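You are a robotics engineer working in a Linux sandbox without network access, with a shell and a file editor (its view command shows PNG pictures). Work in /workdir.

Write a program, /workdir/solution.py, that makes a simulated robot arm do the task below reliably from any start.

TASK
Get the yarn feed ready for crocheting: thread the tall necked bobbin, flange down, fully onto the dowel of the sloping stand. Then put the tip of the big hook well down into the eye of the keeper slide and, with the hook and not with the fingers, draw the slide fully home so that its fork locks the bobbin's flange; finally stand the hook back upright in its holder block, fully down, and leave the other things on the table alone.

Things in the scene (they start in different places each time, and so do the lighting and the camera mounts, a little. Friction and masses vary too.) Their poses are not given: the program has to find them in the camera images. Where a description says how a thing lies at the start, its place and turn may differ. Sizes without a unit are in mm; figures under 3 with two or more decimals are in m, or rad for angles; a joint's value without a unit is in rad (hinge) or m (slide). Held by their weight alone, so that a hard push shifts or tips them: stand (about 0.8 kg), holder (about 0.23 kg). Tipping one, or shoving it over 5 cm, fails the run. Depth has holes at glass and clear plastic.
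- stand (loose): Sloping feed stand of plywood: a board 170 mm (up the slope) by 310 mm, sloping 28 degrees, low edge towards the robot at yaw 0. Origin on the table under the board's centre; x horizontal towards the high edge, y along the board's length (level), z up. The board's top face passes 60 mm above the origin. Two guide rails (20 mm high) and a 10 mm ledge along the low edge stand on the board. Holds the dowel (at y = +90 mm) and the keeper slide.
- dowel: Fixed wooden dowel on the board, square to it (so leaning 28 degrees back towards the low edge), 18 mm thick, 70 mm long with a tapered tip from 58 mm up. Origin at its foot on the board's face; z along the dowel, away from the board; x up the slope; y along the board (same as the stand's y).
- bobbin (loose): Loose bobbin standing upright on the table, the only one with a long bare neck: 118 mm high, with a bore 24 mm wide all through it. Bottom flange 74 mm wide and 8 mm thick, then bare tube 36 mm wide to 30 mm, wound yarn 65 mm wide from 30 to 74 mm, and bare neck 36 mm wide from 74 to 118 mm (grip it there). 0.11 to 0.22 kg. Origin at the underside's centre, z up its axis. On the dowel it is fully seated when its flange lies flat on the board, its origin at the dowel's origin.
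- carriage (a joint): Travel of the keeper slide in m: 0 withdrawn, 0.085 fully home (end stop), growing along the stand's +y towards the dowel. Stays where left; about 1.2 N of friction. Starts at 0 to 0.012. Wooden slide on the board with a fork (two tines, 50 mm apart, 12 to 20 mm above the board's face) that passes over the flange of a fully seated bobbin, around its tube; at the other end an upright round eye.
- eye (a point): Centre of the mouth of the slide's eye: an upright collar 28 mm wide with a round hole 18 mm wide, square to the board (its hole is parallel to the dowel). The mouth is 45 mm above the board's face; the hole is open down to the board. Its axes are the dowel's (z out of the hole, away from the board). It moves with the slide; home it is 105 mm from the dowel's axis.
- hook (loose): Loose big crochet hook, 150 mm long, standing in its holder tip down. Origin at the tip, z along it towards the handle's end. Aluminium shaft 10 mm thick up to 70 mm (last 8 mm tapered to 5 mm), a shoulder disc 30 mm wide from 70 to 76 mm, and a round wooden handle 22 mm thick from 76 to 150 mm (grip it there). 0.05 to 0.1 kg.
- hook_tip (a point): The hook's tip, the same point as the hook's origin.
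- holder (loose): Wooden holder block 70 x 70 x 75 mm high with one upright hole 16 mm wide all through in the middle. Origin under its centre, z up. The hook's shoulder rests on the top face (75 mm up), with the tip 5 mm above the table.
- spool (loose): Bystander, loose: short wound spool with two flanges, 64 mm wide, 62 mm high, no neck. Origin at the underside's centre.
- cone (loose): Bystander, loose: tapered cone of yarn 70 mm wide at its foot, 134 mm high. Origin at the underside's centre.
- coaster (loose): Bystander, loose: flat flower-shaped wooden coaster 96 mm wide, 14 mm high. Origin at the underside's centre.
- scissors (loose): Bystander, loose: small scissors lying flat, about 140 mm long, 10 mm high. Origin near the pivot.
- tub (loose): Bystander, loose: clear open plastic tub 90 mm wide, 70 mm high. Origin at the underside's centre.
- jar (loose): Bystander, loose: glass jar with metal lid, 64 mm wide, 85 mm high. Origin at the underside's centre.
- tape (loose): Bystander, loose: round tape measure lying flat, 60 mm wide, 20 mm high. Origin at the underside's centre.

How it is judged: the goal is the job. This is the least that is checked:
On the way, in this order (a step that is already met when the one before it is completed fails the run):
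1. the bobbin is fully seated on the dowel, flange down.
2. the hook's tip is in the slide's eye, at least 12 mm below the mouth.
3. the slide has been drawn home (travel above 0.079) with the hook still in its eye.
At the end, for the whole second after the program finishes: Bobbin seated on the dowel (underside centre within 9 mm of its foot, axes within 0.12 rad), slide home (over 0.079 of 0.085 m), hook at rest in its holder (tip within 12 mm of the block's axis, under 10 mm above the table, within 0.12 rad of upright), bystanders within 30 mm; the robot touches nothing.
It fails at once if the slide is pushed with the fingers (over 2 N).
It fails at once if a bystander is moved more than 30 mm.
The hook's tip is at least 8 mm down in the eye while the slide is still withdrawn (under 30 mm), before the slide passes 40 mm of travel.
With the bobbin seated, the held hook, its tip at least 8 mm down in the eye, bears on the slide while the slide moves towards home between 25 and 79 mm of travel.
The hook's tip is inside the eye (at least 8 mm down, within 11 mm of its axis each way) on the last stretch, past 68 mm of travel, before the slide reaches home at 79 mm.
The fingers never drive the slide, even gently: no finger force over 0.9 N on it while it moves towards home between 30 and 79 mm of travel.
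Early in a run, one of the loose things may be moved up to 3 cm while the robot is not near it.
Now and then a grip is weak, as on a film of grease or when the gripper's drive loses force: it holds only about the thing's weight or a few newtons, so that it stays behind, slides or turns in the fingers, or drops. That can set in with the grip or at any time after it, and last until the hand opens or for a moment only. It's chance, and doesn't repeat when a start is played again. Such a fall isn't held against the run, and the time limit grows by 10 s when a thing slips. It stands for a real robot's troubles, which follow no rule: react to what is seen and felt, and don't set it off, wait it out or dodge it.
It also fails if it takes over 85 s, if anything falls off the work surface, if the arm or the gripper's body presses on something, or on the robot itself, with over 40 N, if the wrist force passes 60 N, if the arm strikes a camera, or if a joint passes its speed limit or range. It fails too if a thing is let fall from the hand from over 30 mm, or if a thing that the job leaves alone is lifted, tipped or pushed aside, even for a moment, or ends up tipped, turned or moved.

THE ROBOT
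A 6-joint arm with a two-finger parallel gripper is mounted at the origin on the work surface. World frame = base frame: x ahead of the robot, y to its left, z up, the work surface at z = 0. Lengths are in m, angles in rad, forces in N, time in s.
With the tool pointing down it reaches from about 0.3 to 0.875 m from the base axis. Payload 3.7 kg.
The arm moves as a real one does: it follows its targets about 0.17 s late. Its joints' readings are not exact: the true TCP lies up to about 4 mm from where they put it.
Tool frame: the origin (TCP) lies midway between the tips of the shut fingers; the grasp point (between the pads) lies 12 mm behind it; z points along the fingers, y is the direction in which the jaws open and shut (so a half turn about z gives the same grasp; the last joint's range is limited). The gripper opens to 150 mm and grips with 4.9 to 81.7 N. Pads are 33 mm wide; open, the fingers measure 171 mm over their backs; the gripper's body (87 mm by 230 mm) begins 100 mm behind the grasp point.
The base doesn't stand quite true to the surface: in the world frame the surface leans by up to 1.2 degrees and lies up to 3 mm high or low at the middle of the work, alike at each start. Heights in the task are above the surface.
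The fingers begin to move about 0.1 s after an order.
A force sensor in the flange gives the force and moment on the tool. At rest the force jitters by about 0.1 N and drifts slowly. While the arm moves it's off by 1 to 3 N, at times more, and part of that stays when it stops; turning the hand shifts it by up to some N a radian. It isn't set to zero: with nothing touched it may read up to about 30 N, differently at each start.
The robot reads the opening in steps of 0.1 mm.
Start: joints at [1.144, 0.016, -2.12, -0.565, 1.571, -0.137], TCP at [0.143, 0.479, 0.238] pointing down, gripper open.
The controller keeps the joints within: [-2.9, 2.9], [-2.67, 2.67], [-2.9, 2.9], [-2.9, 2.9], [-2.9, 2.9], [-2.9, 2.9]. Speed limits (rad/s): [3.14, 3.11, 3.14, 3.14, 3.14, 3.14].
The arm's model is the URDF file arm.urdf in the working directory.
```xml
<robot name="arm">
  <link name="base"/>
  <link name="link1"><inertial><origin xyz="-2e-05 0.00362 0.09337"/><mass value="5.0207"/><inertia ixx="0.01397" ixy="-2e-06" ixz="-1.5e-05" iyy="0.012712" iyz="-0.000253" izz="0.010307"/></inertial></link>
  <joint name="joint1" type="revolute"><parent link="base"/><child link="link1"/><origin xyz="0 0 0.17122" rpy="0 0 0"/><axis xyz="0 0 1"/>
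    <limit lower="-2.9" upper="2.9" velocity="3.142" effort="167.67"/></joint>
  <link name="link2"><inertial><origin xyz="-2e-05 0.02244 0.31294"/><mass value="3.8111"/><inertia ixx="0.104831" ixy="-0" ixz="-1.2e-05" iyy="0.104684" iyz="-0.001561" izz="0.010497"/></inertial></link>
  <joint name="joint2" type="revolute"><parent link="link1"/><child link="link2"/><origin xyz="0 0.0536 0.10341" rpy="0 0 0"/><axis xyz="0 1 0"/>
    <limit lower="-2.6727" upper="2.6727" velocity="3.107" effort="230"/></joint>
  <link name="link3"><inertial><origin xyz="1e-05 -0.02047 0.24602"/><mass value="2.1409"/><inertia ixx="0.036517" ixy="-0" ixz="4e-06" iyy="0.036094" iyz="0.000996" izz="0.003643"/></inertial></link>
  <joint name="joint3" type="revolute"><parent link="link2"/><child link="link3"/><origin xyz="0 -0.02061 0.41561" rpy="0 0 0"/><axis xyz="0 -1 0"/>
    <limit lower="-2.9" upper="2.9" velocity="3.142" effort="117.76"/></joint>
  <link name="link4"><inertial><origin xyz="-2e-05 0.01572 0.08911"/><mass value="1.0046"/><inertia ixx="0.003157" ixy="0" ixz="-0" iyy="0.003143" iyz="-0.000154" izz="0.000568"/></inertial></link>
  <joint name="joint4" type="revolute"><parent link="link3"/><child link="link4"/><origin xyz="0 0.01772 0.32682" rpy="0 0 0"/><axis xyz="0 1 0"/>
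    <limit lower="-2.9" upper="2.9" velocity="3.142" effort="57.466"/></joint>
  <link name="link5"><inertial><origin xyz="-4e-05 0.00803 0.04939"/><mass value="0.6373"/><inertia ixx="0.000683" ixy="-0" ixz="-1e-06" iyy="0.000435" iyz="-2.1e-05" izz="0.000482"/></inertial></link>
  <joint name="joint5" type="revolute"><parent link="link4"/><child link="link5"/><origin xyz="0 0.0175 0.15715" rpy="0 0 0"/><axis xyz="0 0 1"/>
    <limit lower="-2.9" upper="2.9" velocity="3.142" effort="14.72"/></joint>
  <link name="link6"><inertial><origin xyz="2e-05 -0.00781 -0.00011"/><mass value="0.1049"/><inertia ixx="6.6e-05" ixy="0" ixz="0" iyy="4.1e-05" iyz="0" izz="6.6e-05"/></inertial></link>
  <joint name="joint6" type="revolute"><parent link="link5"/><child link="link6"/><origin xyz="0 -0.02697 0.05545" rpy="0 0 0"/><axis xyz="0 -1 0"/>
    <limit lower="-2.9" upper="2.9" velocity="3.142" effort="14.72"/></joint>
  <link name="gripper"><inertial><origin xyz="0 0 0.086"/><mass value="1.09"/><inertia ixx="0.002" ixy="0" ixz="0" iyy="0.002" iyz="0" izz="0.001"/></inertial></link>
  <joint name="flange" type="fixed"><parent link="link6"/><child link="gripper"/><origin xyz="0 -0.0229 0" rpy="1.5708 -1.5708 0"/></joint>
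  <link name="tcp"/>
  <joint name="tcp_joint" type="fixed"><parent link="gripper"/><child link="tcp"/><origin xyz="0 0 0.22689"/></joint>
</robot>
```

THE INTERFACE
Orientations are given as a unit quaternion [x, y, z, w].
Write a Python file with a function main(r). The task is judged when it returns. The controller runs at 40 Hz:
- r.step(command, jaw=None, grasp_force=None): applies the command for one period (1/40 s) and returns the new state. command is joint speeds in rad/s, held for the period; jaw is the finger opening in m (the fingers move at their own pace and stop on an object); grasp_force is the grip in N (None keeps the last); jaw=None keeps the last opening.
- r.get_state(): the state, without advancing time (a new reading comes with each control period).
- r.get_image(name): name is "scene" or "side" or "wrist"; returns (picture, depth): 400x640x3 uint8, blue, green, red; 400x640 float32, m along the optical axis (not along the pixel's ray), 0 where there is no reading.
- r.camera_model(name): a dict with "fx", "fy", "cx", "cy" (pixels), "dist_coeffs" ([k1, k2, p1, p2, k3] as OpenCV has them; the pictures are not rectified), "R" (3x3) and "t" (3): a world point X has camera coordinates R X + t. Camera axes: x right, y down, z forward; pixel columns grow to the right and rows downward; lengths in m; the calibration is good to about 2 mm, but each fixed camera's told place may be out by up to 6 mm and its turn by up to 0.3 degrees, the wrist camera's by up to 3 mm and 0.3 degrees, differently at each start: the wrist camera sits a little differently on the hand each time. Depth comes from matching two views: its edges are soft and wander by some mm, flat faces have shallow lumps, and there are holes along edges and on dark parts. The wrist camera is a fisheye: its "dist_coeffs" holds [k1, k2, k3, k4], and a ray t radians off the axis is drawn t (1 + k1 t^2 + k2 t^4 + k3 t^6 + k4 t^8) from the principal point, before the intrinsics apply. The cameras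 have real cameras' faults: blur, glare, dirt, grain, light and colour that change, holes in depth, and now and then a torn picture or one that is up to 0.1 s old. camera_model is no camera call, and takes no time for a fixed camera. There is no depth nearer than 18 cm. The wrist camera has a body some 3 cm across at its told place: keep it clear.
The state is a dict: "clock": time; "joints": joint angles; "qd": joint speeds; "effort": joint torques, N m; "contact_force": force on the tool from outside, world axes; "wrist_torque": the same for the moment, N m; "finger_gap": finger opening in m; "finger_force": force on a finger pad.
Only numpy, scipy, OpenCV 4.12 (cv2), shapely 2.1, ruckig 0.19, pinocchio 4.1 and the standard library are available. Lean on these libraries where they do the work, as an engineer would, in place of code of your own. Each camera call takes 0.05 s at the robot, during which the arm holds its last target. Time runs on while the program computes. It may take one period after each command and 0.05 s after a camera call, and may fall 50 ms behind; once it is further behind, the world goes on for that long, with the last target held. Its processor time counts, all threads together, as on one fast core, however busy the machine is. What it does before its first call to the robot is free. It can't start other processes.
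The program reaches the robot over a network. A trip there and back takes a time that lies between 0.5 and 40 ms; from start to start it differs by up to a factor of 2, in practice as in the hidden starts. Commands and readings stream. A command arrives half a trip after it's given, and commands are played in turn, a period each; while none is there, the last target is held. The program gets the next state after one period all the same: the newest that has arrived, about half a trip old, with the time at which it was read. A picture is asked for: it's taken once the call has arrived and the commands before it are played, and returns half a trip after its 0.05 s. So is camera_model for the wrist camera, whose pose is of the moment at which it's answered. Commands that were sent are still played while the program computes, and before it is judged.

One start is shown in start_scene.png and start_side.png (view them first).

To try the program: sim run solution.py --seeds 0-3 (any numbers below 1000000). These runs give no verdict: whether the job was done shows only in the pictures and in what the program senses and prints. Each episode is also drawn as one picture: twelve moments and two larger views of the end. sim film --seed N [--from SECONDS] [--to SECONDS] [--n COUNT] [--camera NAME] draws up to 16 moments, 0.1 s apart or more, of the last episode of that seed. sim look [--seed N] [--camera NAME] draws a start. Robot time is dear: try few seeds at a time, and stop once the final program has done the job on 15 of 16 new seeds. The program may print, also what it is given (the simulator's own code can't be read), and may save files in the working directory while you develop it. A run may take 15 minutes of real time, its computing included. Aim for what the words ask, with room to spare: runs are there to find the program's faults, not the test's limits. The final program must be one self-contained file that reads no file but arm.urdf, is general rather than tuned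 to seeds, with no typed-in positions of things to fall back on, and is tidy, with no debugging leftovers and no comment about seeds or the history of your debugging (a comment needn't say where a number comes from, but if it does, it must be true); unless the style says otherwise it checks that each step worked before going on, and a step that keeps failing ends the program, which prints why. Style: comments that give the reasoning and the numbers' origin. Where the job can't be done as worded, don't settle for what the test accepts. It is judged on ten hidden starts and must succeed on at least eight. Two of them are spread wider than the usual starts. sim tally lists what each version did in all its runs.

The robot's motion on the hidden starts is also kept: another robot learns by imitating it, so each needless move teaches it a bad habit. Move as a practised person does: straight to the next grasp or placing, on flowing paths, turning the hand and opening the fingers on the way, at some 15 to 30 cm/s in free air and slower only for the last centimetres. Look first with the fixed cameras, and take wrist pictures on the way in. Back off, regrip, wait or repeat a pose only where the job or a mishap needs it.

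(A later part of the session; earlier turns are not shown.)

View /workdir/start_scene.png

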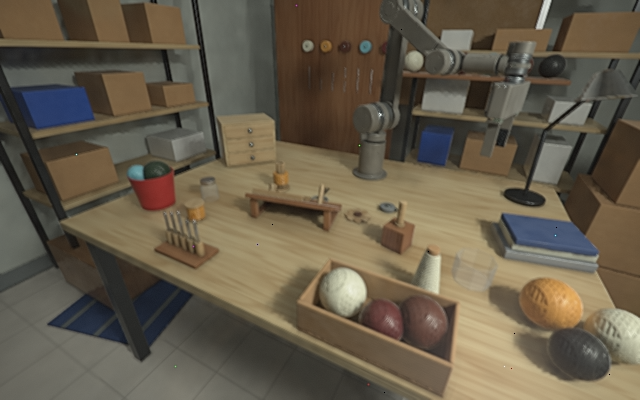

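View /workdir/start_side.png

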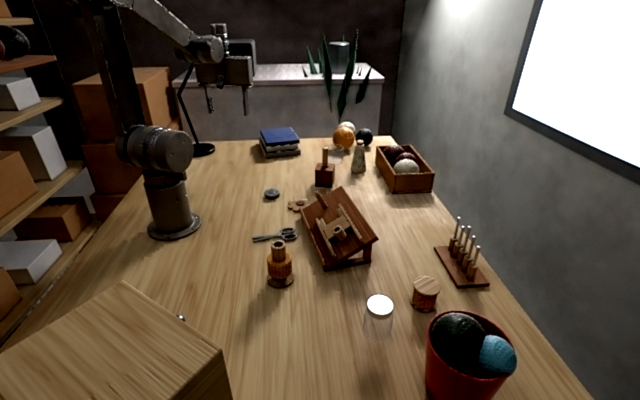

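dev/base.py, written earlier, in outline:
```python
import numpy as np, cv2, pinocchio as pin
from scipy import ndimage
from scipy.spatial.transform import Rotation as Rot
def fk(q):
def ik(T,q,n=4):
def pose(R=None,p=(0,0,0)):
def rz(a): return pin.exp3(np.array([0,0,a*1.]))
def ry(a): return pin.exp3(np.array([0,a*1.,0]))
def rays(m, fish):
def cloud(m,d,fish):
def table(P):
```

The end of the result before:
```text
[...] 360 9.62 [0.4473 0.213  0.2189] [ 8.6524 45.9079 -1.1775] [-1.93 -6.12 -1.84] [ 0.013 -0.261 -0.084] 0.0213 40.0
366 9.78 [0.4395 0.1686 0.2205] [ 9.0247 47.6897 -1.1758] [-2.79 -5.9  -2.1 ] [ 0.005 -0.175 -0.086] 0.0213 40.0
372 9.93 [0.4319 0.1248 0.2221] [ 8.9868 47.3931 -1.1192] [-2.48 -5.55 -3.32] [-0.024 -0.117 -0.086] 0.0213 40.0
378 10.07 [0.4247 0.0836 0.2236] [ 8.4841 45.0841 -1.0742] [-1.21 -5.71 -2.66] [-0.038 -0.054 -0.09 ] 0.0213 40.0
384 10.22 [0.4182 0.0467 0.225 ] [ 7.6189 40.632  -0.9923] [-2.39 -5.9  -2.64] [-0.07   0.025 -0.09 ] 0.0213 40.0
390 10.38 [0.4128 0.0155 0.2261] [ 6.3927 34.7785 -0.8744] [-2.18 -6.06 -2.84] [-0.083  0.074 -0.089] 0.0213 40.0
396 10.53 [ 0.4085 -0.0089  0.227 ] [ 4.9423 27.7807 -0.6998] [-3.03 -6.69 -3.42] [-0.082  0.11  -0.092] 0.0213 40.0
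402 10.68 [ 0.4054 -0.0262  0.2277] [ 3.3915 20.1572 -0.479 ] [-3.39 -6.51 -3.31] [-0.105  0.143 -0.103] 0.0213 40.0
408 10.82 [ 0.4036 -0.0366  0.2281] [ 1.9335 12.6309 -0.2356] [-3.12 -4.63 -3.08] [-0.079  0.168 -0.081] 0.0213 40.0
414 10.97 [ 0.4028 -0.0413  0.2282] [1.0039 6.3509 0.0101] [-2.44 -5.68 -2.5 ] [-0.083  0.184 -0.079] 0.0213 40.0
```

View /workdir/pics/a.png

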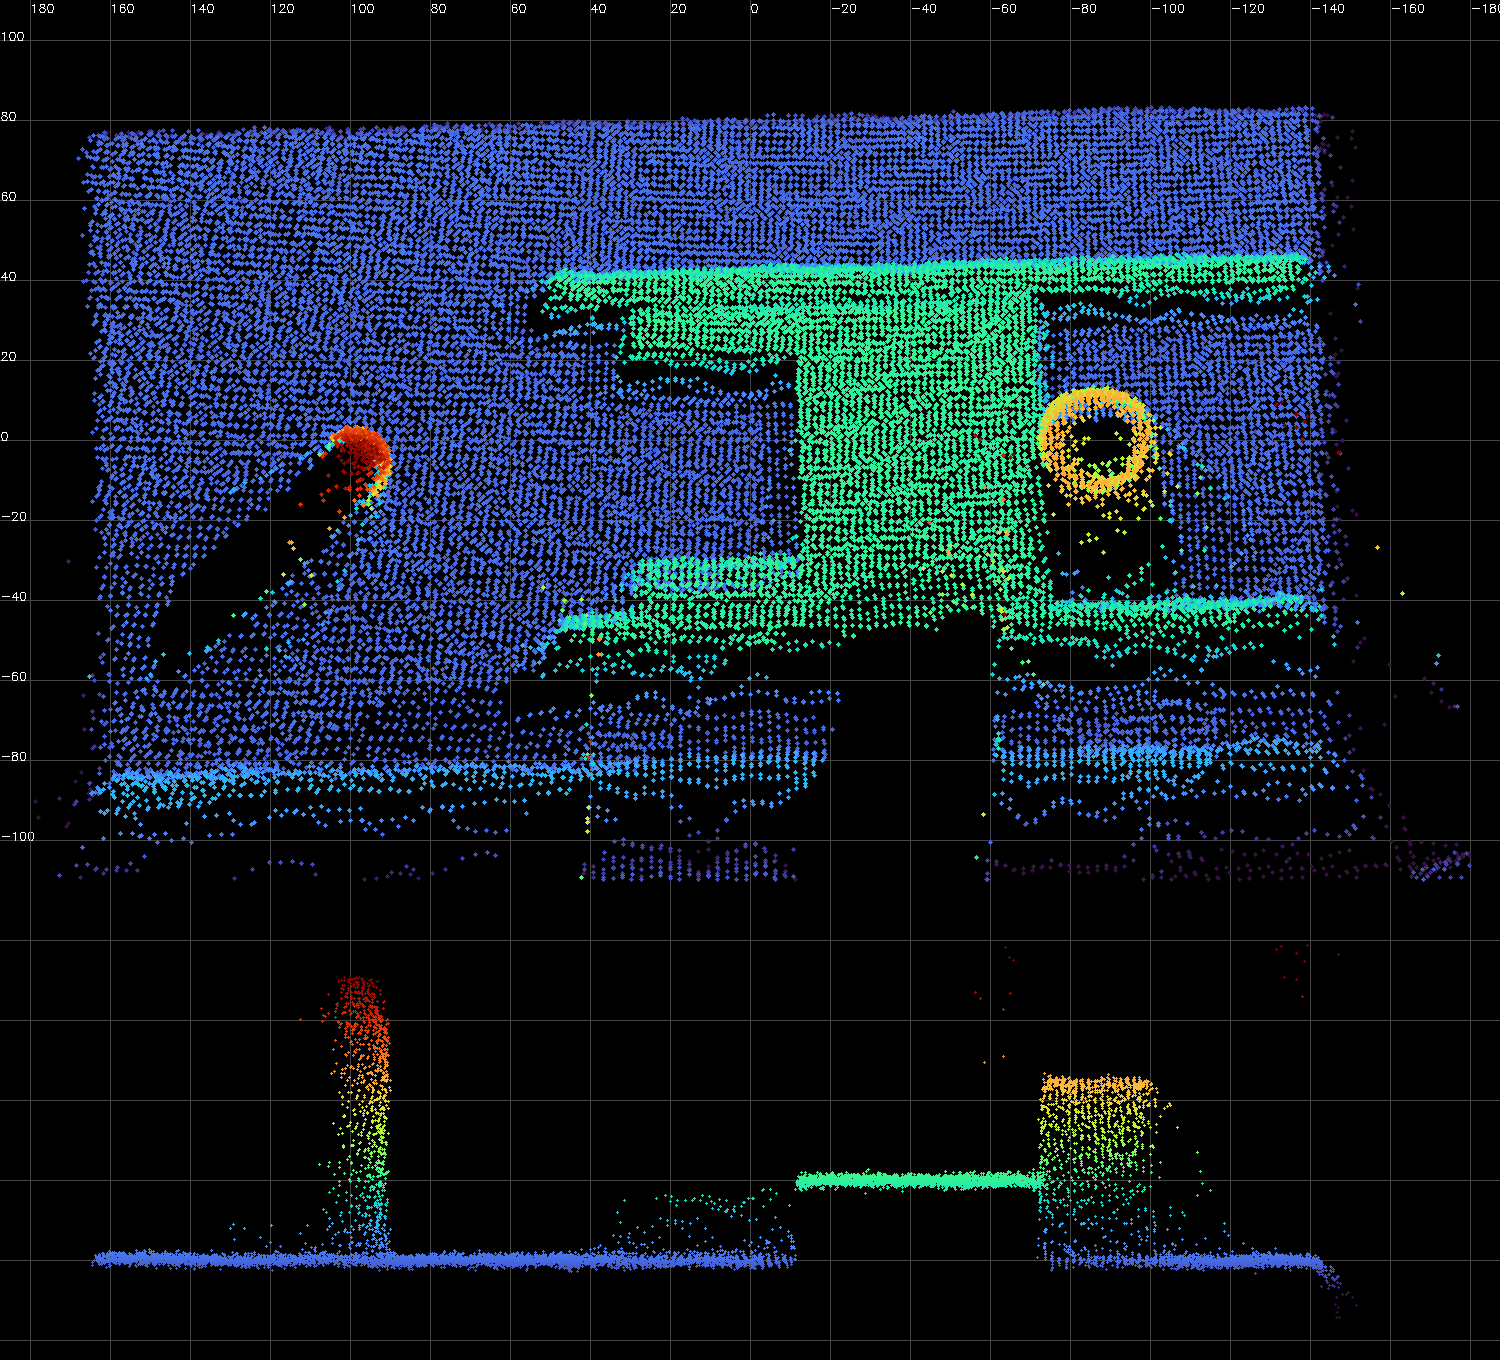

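```bash
cd /workdir; cat > dev/t_fit.py <<'E'
import sys; sys.path.insert(0,'dev')
from base import *
import pickle,time
from scipy.optimize import least_squares
np.set_printoptions(precision=2,suppress=True,linewidth=170)
inv=np.linalg.inv
def box(x,y,z,xr,yr,zr):
    a=np.maximum(xr[0]-x,x-xr[1]);b=np.maximum(yr[0]-y,y-yr[1]);c=np.maximum(zr[0]-z,z-zr[1])
    return np.sqrt(np.maximum(a,0)**2+np.maximum(b,0)**2+np.maximum(c,0)**2)+np.minimum(np.maximum(np.maximum(a,b),c),0)
def ring(r,z,rr,zr):
    a=np.maximum(rr[0]-r,r-rr[1]);c=np.maximum(zr[0]-z,z-zr[1])
    return np.hypot(np.maximum(a,0),np.maximum(c,0))+np.minimum(np.maximum(a,c),0)
def bobbin(p,e=(0,0,0)):
    r=np.hypot(p[:,0],p[:,1]);z=p[:,2]
    return np.minimum.reduce([ring(r,z,(.012,.037+e[0]),(0,.008)),ring(r,z,(.012,.018+e[1]),(0,.118)),ring(r,z,(.012,.0325+e[2]),(.03,.074))])
def hook(p,e=(0,0,0)):
    r=np.hypot(p[:,0],p[:,1]);z=p[:,2]
    return np.minimum.reduce([ring(r,z,(-1,.005+e[0]),(0.002,.076)),ring(r,z,(-1,.015+e[1]),(.07,.076)),ring(r,z,(-1,.011+e[2]),(.07,.15))])
def holder(p,e=()):
    return np.maximum(box(*p.T,(-.035,.035),(-.035,.035),(-.01,.075)),.008-np.hypot(p[:,0],p[:,1]))
def stand(p,e):
    x,y,z=p.T;ax=abs(x);s=y+.1-e[0];g=np.zeros(9);g[:len(e)-1]=e[1:]
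    return np.minimum.reduce([box(x,y,z,(-.085,.085),(-.155,.155),(-.01,0)),box(x,y,z,(-.085,-.077+g[0]),(-.155,.155),(-.01,.01)),
      box(ax,y,z,(.039+g[1],.047+g[2]),(-.15,.04+g[3]),(-.01,.02)),box(x,s,z,(-.038,.038),(.014+g[4],.074+g[5]),(0,.02)),box(ax,s,z,(.025,.038),(.05,.116+g[6]),(.012,.02)),
      ring(np.hypot(x,s),z,(.009,.014+g[7]),(-.01,.045)),ring(np.hypot(x,y-.09),z,(-1,.009+g[8]-np.maximum(z-.058,0)*.3),(-.01,.07))])
def loc(T,P): return (P-T[:3,3])@T[:3,:3]
def fit(P,f,T,sig,e0=(),n=1200,scales=(.005,.0012)):
    e=np.array(e0,float)
    for sc in scales:
        L=loc(T,P);L=L[abs(f(L,e) if len(e) else f(L))<3*sc+.001];L=L[::max(1,len(L)//n)]
        def res(x):
            l=(L-x[:3])@pin.exp3(x[3:6]); return np.r_[f(l,e+x[6:]) if len(e) else f(l),x[:6]/sig*.001]
        o=least_squares(res,np.zeros(6+len(e)),loss='cauchy',f_scale=sc,x_scale=np.r_[[1]*3,[15]*3,[1]*len(e)],max_nfev=15,ftol=1e-4)
        T=T@pose(pin.exp3(o.x[3:6]),o.x[:3]);e=e+o.x[6:]
    return T,e,len(L),np.median(abs(o.fun))
d=pickle.load(open('data/p1_13859.pkl','rb'))
zt=lambda p:d['c']@np.r_[p[:2],1]
S0=pose(rz(d['a'])@ry(-SLOPE),np.r_[d['st'][:2],.06+zt(d['st'])])
G=lambda h:pose(ry(np.radians(22))@np.diag([1.,-1,-1]),[0,0,h])@pose(None,[0,0,.012])
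for edge in(1,.012):
  print('edge',edge)
  for n,(im,dp),m,s in d['pics']:
    k=np.ones((3,3),np.uint8);hi=cv2.dilate(dp,k);lo=cv2.erode(np.where(dp>0,dp,9).astype(np.float32),k)
    P=cloud(m,dp,True)[(dp>0)&(hi-lo<edge)];H=fk(s['joints']);t=time.process_time();out=n.ljust(10)
    if 'eye' in n or 'dow' in n or 'mid' in n or n=='bobheld0':
        T,e,c,r=fit(P,stand,S0,np.ones(6),[.005]+[0]*9*(len(sys.argv)>1),n=3000,scales=(.008,.003,.001));out+=f' stand dow{(T@[0,.09,.06,1])[:3]*1e3} eye{(T@[0,-.1+e[0],.045,1])[:3]*1e3} e{e*1e3} {c} {r*1e3:.2f}'
    if n[:3]=='hol' or n in('hookheld','hookhol'):
        X=pose(rz(-.2),np.r_[d['hol'][:2],zt(d['hol'])]);T,e,c,r=fit(P[np.hypot(*(P[:,:2]-X[:2,3]).T)<.09],lambda p:np.minimum(holder(p),p[:,2]),X,np.ones(6));out+=f' holder {(T@[0,0,.075,1])[:3]*1e3} {T[:2,2]*57} {c} {r*1e3:.2f}'
        if n[:3]=='hol':
            T,e,c,r=fit(P[loc(T,P)[:,2]>.078],hook,T@pose(None,[0,0,.005]),np.array([1,1,1,.001,.001,.001]));out+=f' hook {(T@[0,0,.07,1])[:3]*1e3} {c}'
    if n in('bob','bob2','bob3'):
        X=pose(None,np.r_[d['bob'][:2],zt(d['bob'])]);T,e,c,r=fit(P[np.hypot(*(P[:,:2]-X[:2,3]).T)<.08],lambda p:np.minimum(bobbin(p),p[:,2]),X,np.array([1,1,1,1,1,.01]));out+=f' bob {T[:3,3]*1e3} {T[:2,2]*57} {c} {r*1e3:.2f}'
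    if s['finger_force']>1:
        f,h=(hook,.12) if n[:4]=='hook' else (bobbin,.099)
        L=loc(H,P);L=L[~((L[:,2]<.003)&(abs(L[:,1])>s['finger_gap']/2-.001)&(abs(L[:,0])<.022))]
        T,e,c,r=fit(L,f,inv(G(h)),np.array([1,1,1,1,1,.01]),[0]*3*(len(sys.argv)>1));out+=f' | held {T[:3,3]*1e3} {np.degrees(np.arctan2(T[:2,2],-T[2,2]))} {e*1e3} {c} {r*1e3:.2f}'
    print(out,f'{time.process_time()-t:.2f}s')
E
export OMP_NUM_THREADS=1; python3 dev/t_fit.py; python3 dev/t_fit.py x | grep -E 'stand|held|edge'|tail -22
```

```text
edge 1
hol        holder [477.41 414.47  72.51] [1.17 0.68] 1432 0.65 hook [476.56 414.36  72.52] 344 0.03s
hol        holder [477.3  414.26  72.6 ] [1.25 0.68] 1426 0.66 hook [476.68 414.59  72.94] 347 0.02s
hol2       holder [477.49 414.7   72.74] [1.21 0.52] 1753 0.60 hook [476.6  414.87  73.03] 478 0.02s
hol2       holder [477.34 414.7   72.65] [1.2  0.45] 1746 0.60 hook [476.71 414.68  72.88] 472 0.03s
hol3       holder [477.59 413.9   72.64] [1.11 0.4 ] 1535 0.51 hook [477.38 414.92  72.62] 595 0.02s
hookheld0  | held [71.9   2.58 83.37] [-37.12  -0.23] [] 686 1.72 0.03s
hookheld   holder [477.28 414.29  72.49] [1.23 0.62] 1539 0.74 | held [34.25 -4.21 98.29] [-20.47   0.94] [] 454 0.38 0.04s
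hookheld   holder [477.61 414.77  72.35] [1.18 0.52] 1541 0.72 | held [34.08 -3.91 97.85] [-20.52   0.77] [] 470 0.36 0.04s
hookeye21  stand dow[414.36 161.24 118.72] eye[469.11 -15.53  98.79] e[4.48] 3162 1.56 | held [34.15 -4.43 98.05] [-20.53   1.21] [] 471 0.38 0.17s
hookeye21  stand dow[414.91 161.15 119.16] eye[469.75 -16.18  99.01] e[3.9] 3154 1.57 | held [34.74 -4.25 98.04] [-20.77   1.12] [] 462 0.37 0.18s
hookeye18  stand dow[414.48 161.69 119.45] eye[468.97 -15.65  99.25] e[3.99] 3483 1.49 | held [33.94 -5.12 97.84] [-20.5    1.58] [] 457 0.40 0.16s
hookeye18  stand dow[414.57 162.35 119.35] eye[469.31 -15.83  99.26] e[3.12] 3438 1.47 | held [34.4  -4.26 97.82] [-20.66   1.03] [] 461 0.45 0.15s
hookhol    holder [477.48 414.48  72.27] [1.17 0.52] 1531 0.69 | held [34.32 -3.93 97.84] [-20.78   0.84] [] 463 0.40 0.03s
hookhol    holder [477.38 414.08  72.35] [1.15 0.47] 1532 0.70 | held [34.56 -4.22 98.06] [-20.75   1.07] [] 465 0.38 0.03s
mid12      stand dow[419.83 165.31 111.85] eye[470.5  -15.27  99.48] e[2.64] 3467 0.59 0.09s
mid12      stand dow[420.07 165.09 111.99] eye[470.59 -15.09  99.49] e[3.05] 3473 0.57 0.09s
eye10      stand dow[419.29 166.24 112.35] eye[469.52 -14.6   99.58] e[2.48] 3558 0.54 0.10s
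eye10      stand dow[419.36 165.93 112.38] eye[469.5  -14.86  99.53] e[2.55] 3554 0.54 0.09s
bob        bob [ 488.71 -326.65    2.7 ] [1.43 0.27] 1557 0.69 0.02s
bob        bob [ 488.43 -326.83    2.85] [1.52 0.34] 1562 0.67 0.02s
bob2       bob [ 489.07 -326.94    2.67] [1.33 0.25] 1374 0.56 0.02s
bob2       bob [ 489.15 -326.78    2.75] [1.34 0.25] 1382 0.62 0.03s
bob3       bob [ 508.35 -318.36    2.25] [1.32 0.15] 1250 0.66 0.02s
bobheld0   stand dow[419.37 147.95 123.49] eye[467.25 -14.   103.38] e[20.59] 1853 0.94 | held [46.12 -2.12 78.79] [-21.48   0.01] [] 1781 1.13 0.14s
bobheld    | held [27.86 -0.38 76.31] [-13.04  -0.54] [] 1231 1.48 0.03s
bobdow22   stand dow[416.93 159.75 118.31] eye[471.35 -16.27  98.97] e[5.35] 5514 1.54 | held [27.74 -1.52 77.09] [-12.69  -0.42] [] 1213 1.55 0.16s
bobdow22   stand dow[416.58 159.72 117.29] eye[471.81 -17.31  98.06] e[4.16] 5469 1.55 | held [27.24 -0.11 77.07] [-12.78  -0.78] [] 1215 1.52 0.17s
bobdow18   stand dow[416.98 158.82 117.32] eye[471.57 -16.83  97.95] e[5.66] 3084 1.49 | held [27.18 -0.67 77.  ] [-12.6   -0.55] [] 1208 1.48 0.15s
bobdow18   stand dow[416.97 159.74 117.49] eye[471.85 -16.9   98.07] e[4.62] 3113 1.49 | held [27.06 -0.55 76.97] [-12.68  -0.61] [] 1215 1.53 0.17s
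edge 0.012
hol        holder [477.52 414.44  72.46] [1.11 0.65] 1248 0.71 hook [476.81 414.42  72.39] 243 0.02s
hol        holder [477.47 415.41  72.52] [1.2  0.65] 1250 0.68 hook [476.84 414.57  72.89] 259 0.02s
hol2       holder [477.45 414.88  72.76] [1.22 0.48] 1604 0.60 hook [477.11 414.76  72.98] 409 0.02s
hol2       holder [477.33 414.86  72.64] [1.18 0.44] 1600 0.61 hook [476.83 414.71  72.86] 399 0.02s
hol3       holder [477.7  414.64  72.66] [1.14 0.47] 1470 0.50 hook [477.38 414.89  72.61] 560 0.02s
hookheld0  | held [72.8   0.9  82.87] [-37.06   1.22] [] 684 1.76 0.02s
hookheld   holder [477.24 414.23  72.44] [1.18 0.62] 1357 0.75 | held [34.12 -4.17 98.06] [-20.45   0.96] [] 396 0.35 0.03s
hookheld   holder [477.37 413.69  72.42] [1.19 0.55] 1354 0.73 | held [34.08 -4.27 97.8 ] [-20.53   1.01] [] 414 0.34 0.03s
hookeye21  stand dow[413.53 159.76 118.41] eye[470.43 -19.53  98.89] e[1.48] 5360 1.53 | held [34.13 -4.74 98.03] [-20.52   1.44] [] 409 0.35 0.17s
hookeye21  stand dow[414.01 159.59 118.82] eye[470.9  -20.58  99.11] e[0.63] 5427 1.55 | held [34.78 -4.03 98.02] [-20.79   1.04] [] 404 0.34 0.18s
hookeye18  stand dow[413.5  162.05 119.09] eye[469.84 -18.57  99.25] e[0.36] 3002 1.53 | held [33.8  -5.34 97.77] [-20.44   1.77] [] 411 0.38 0.15s
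hookeye18  stand dow[413.94 160.7  118.91] eye[470.18 -18.75  99.24] e[1.51] 5979 1.55 | held [34.3  -4.28 97.78] [-20.62   1.08] [] 411 0.42 0.15s
hookhol    holder [477.37 414.13  72.28] [1.16 0.49] 1362 0.75 | held [34.2  -4.28 97.82] [-20.72   1.04] [] 412 0.39 0.03s
hookhol    holder [476.93 414.05  72.31] [1.1  0.46] 1348 0.70 | held [34.58 -4.24 98.05] [-20.76   1.09] [] 414 0.36 0.03s
mid12      stand dow[419.86 165.69 111.89] eye[470.41 -14.21  99.53] e[3.33] 3178 0.56 0.10s
mid12      stand dow[420.04 165.38 111.98] eye[470.59 -15.06  99.5 ] e[2.8] 3189 0.55 0.09s
eye10      stand dow[419.38 166.02 112.36] eye[469.63 -14.8   99.52] e[2.48] 3294 0.52 0.12s
eye10      stand dow[419.46 166.14 112.43] eye[469.5  -14.46  99.57] e[2.76] 3290 0.55 0.13s
bob        bob [ 495.02 -325.69    2.48] [1.37 0.21] 1370 0.72 0.03s
bob        bob [ 495.14 -325.25    2.46] [1.3  0.28] 1380 0.73 0.03s
bob2       bob [ 489.24 -326.8     2.64] [1.29 0.25] 1288 0.57 0.02s
bob2       bob [ 489.23 -326.74    2.73] [1.32 0.27] 1289 0.58 0.03s
bob3       bob [ 508.98 -319.22    2.23] [1.32 0.15] 1223 0.65 0.03s
bobheld0   stand dow[424.16 150.59 117.83] eye[467.59 -13.24 102.46] e[20.48] 1604 0.64 | held [46.12 -2.33 78.77] [-21.44  -0.04] [] 1723 1.16 0.13s
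bobheld    | held [25.41 -1.12 67.78] [-12.66  -2.1 ] [] 1088 1.49 0.03s
bobdow22   stand dow[415.36 160.7  116.83] eye[470.18 -11.03  98.08] e[9.38] 4687 1.59 | held [24.66 -1.87 68.45] [-12.25  -2.02] [] 1092 1.47 0.18s
bobdow22   stand dow[414.9  161.41 116.66] eye[470.43 -11.44  98.02] e[8.12] 4669 1.57 | held [24.27 -1.91 68.5 ] [-11.92  -1.26] [] 1069 1.47 0.20s
bobdow18   stand dow[415.38 161.13 116.83] eye[470.42 -11.87  97.83] e[8.08] 5342 1.53 | held [24.13 -1.55 68.38] [-11.85  -1.91] [] 1067 1.43 0.16s
bobdow18   stand dow[415.54 161.2  117.03] eye[471.95 -16.74  97.94] e[2.96] 5404 1.50 | held [24.11 -2.   68.5 ] [-11.79  -1.77] [] 1075 1.47 0.14s
bobdow18   stand dow[415.35 158.17 116.09] eye[470.92 -16.97  97.42] e[   5.93    2.59   -0.06    0.88    1.01   -3.74   -1.39 1898.89    0.76    2.35] 3155 1.47 | held [26.8  -2.3  76.83] [-12.47  -0.79] [ -0.94  -1.62 -13.06] 1320 1.37 0.32s
bobdow18   stand dow[416.19 159.96 116.96] eye[471.4  -16.83  97.74] e[ 4.4   2.04  0.09  0.43 -0.5   0.06 -1.29 -0.32  0.54  1.78] 3118 1.44 | held [27.   -2.96 76.93] [-12.7  -1.1] [15002.45    -1.09   -13.39] 1326 1.44 0.30s
edge 0.012
hookheld0  | held [ 34.65  -2.52 104.65] [-20.87   0.13] [31.74 27.44  2.56] 1264 0.57 0.03s
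hookheld   holder [477.24 414.23  72.44] [1.18 0.62] 1357 0.75 | held [33.61 -4.37 98.18] [-20.5    1.07] [ 0.49 -0.27  0.59] 396 0.34 0.03s
hookheld   holder [477.37 413.69  72.42] [1.19 0.55] 1354 0.73 | held [34.47 -4.45 97.64] [-20.74   1.08] [-0.38 -0.56  0.01] 414 0.35 0.03s
hookeye21  stand dow[416.93 164.79 110.15] eye[469.46 -14.1   98.42] e[    3.79     2.78     1.16     0.79    11.03     1.93    98.59 17834.64    -0.68     1.17] 3010 0.75 | held [  39.99   39.83 -109.71] [-106.31 -134.89] [-28.75 344.17 -40.54] 1001 1.61 0.22s
hookeye21  stand dow[413.98 160.15 118.5 ] eye[469.43 -13.81  99.35] e[   7.03    0.7     1.63    0.09   -4.21    1.19 2654.61  821.69   -1.54    0.36] 5501 1.55 | held [35.27 -4.18 97.71] [-20.67   1.07] [-0.38 -1.12 -0.75] 404 0.33 0.27s
hookeye18  stand dow[420.56 164.87 112.05] eye[470.43 -13.84  99.05] e[      4.61      -0.34       1.83      -1.19      -2.83      -6.85     707.96 -237560.44      -2.33      -2.08] 3431 0.71 | held [33.78 -5.59 97.71] [-20.58   1.9 ] [ 0.03 -0.52  0.27] 411 0.35 0.24s
hookeye18  stand dow[420.72 164.62 111.82] eye[470.88 -13.08  99.18] e[  5.53  -0.32   2.13  -1.81 452.25  -5.3  745.71 -49.75  -2.3   -2.1 ] 3431 0.72 | held [35.52 -5.08 97.33] [-20.9    1.43] [-1.26 -1.62 -0.65] 411 0.41 0.30s
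hookhol    holder [477.37 414.13  72.28] [1.16 0.49] 1362 0.75 | held [34.32 -4.6  97.72] [-20.91   1.21] [-0.19 -0.58  0.24] 412 0.40 0.04s
hookhol    holder [476.93 414.05  72.31] [1.1  0.46] 1348 0.70 | held [34.14 -4.22 97.93] [-20.55   1.07] [ 0.39 -0.71 -0.04] 414 0.34 0.04s
mid12      stand dow[419.98 165.09 111.85] eye[470.11 -13.42  99.45] e[ 4.78  2.32  0.29  0.03 -0.56 -1.82 -1.57 -2.12 -0.52 -0.42] 3179 0.54 0.24s
mid12      stand dow[415.81 161.23 120.18] eye[470.36 -13.73 100.95] e[   6.34    0.83    1.67   -0.38 5003.13    0.21   -6.9    -3.29   -1.33   -0.01] 4396 1.47 0.20s
eye10      stand dow[415.91 162.89 120.95] eye[470.59 -13.63 101.34] e[  4.77  -0.94   1.89  -1.52 223.28   0.25  -8.51  -3.35  -2.03  -0.67] 4496 1.36 0.28s
eye10      stand dow[416.15 162.27 120.9 ] eye[470.71 -14.35 101.35] e[   4.71   -0.98    1.96   -1.36   -3.94    1.06   -6.69 3573.13   -2.08   -0.77] 3011 1.38 0.25s
bobheld0   stand dow[429.25 102.42 149.29] eye[461.35 -19.7  105.97] e[ 57.35  36.16  -6.49 -10.23 971.47   3.57 -17.71 189.96   0.54  42.11] 1464 1.37 | held [41.97 -5.35 80.37] [-20.43   0.17] [ 65.98  -1.43 -13.59] 1415 0.66 0.21s
bobheld    | held [25.61 -2.96 68.09] [-13.16  -0.78] [4485.74   -1.69  -15.44] 1188 1.27 0.04s
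bobdow22   stand dow[416.3  158.13 119.84] eye[468.21 -10.98 101.3 ] e[ 12.77   1.89  -0.78   0.59   1.99 570.51  44.48   8.1   21.09   1.  ] 4394 1.47 | held [24.07 -3.27 68.75] [-12.27  -1.66] [  8.19  -1.35 -15.14] 1166 1.31 0.34s
bobdow22   stand dow[414.01 158.22 115.39] eye[469.76 -12.93  97.  ] e[   9.68    4.1     0.74    1.14 1320.58  -48.13 1305.9  -108.8    -1.76    4.  ] 4686 1.47 | held [23.54 -3.46 68.72] [-11.67  -0.53] [943.2   -1.74 -15.09] 1160 1.31 0.33s
bobdow18   stand dow[414.02 159.39 115.69] eye[469.29 -12.28  97.29] e[     9.34      3.13      3.19      1.17     -2.1  -16148.21     -6.6    6161.22     -1.14      5.19] 5523 1.44 | held [23.6  -2.82 68.61] [-11.92  -1.81] [996.78  -1.25 -15.28] 1137 1.32 0.27s
bobdow18   stand dow[414.93 161.02 116.47] eye[471.21 -16.15  97.35] e[ 3.74  2.57 -0.19  0.37 -3.37 -0.21  4.71 -1.41 -0.03  3.69] 5388 1.47 | held [24.08 -3.44 68.66] [-11.99  -1.53] [1000.54   -0.73  -20.  ] 1162 1.33 0.28s
```

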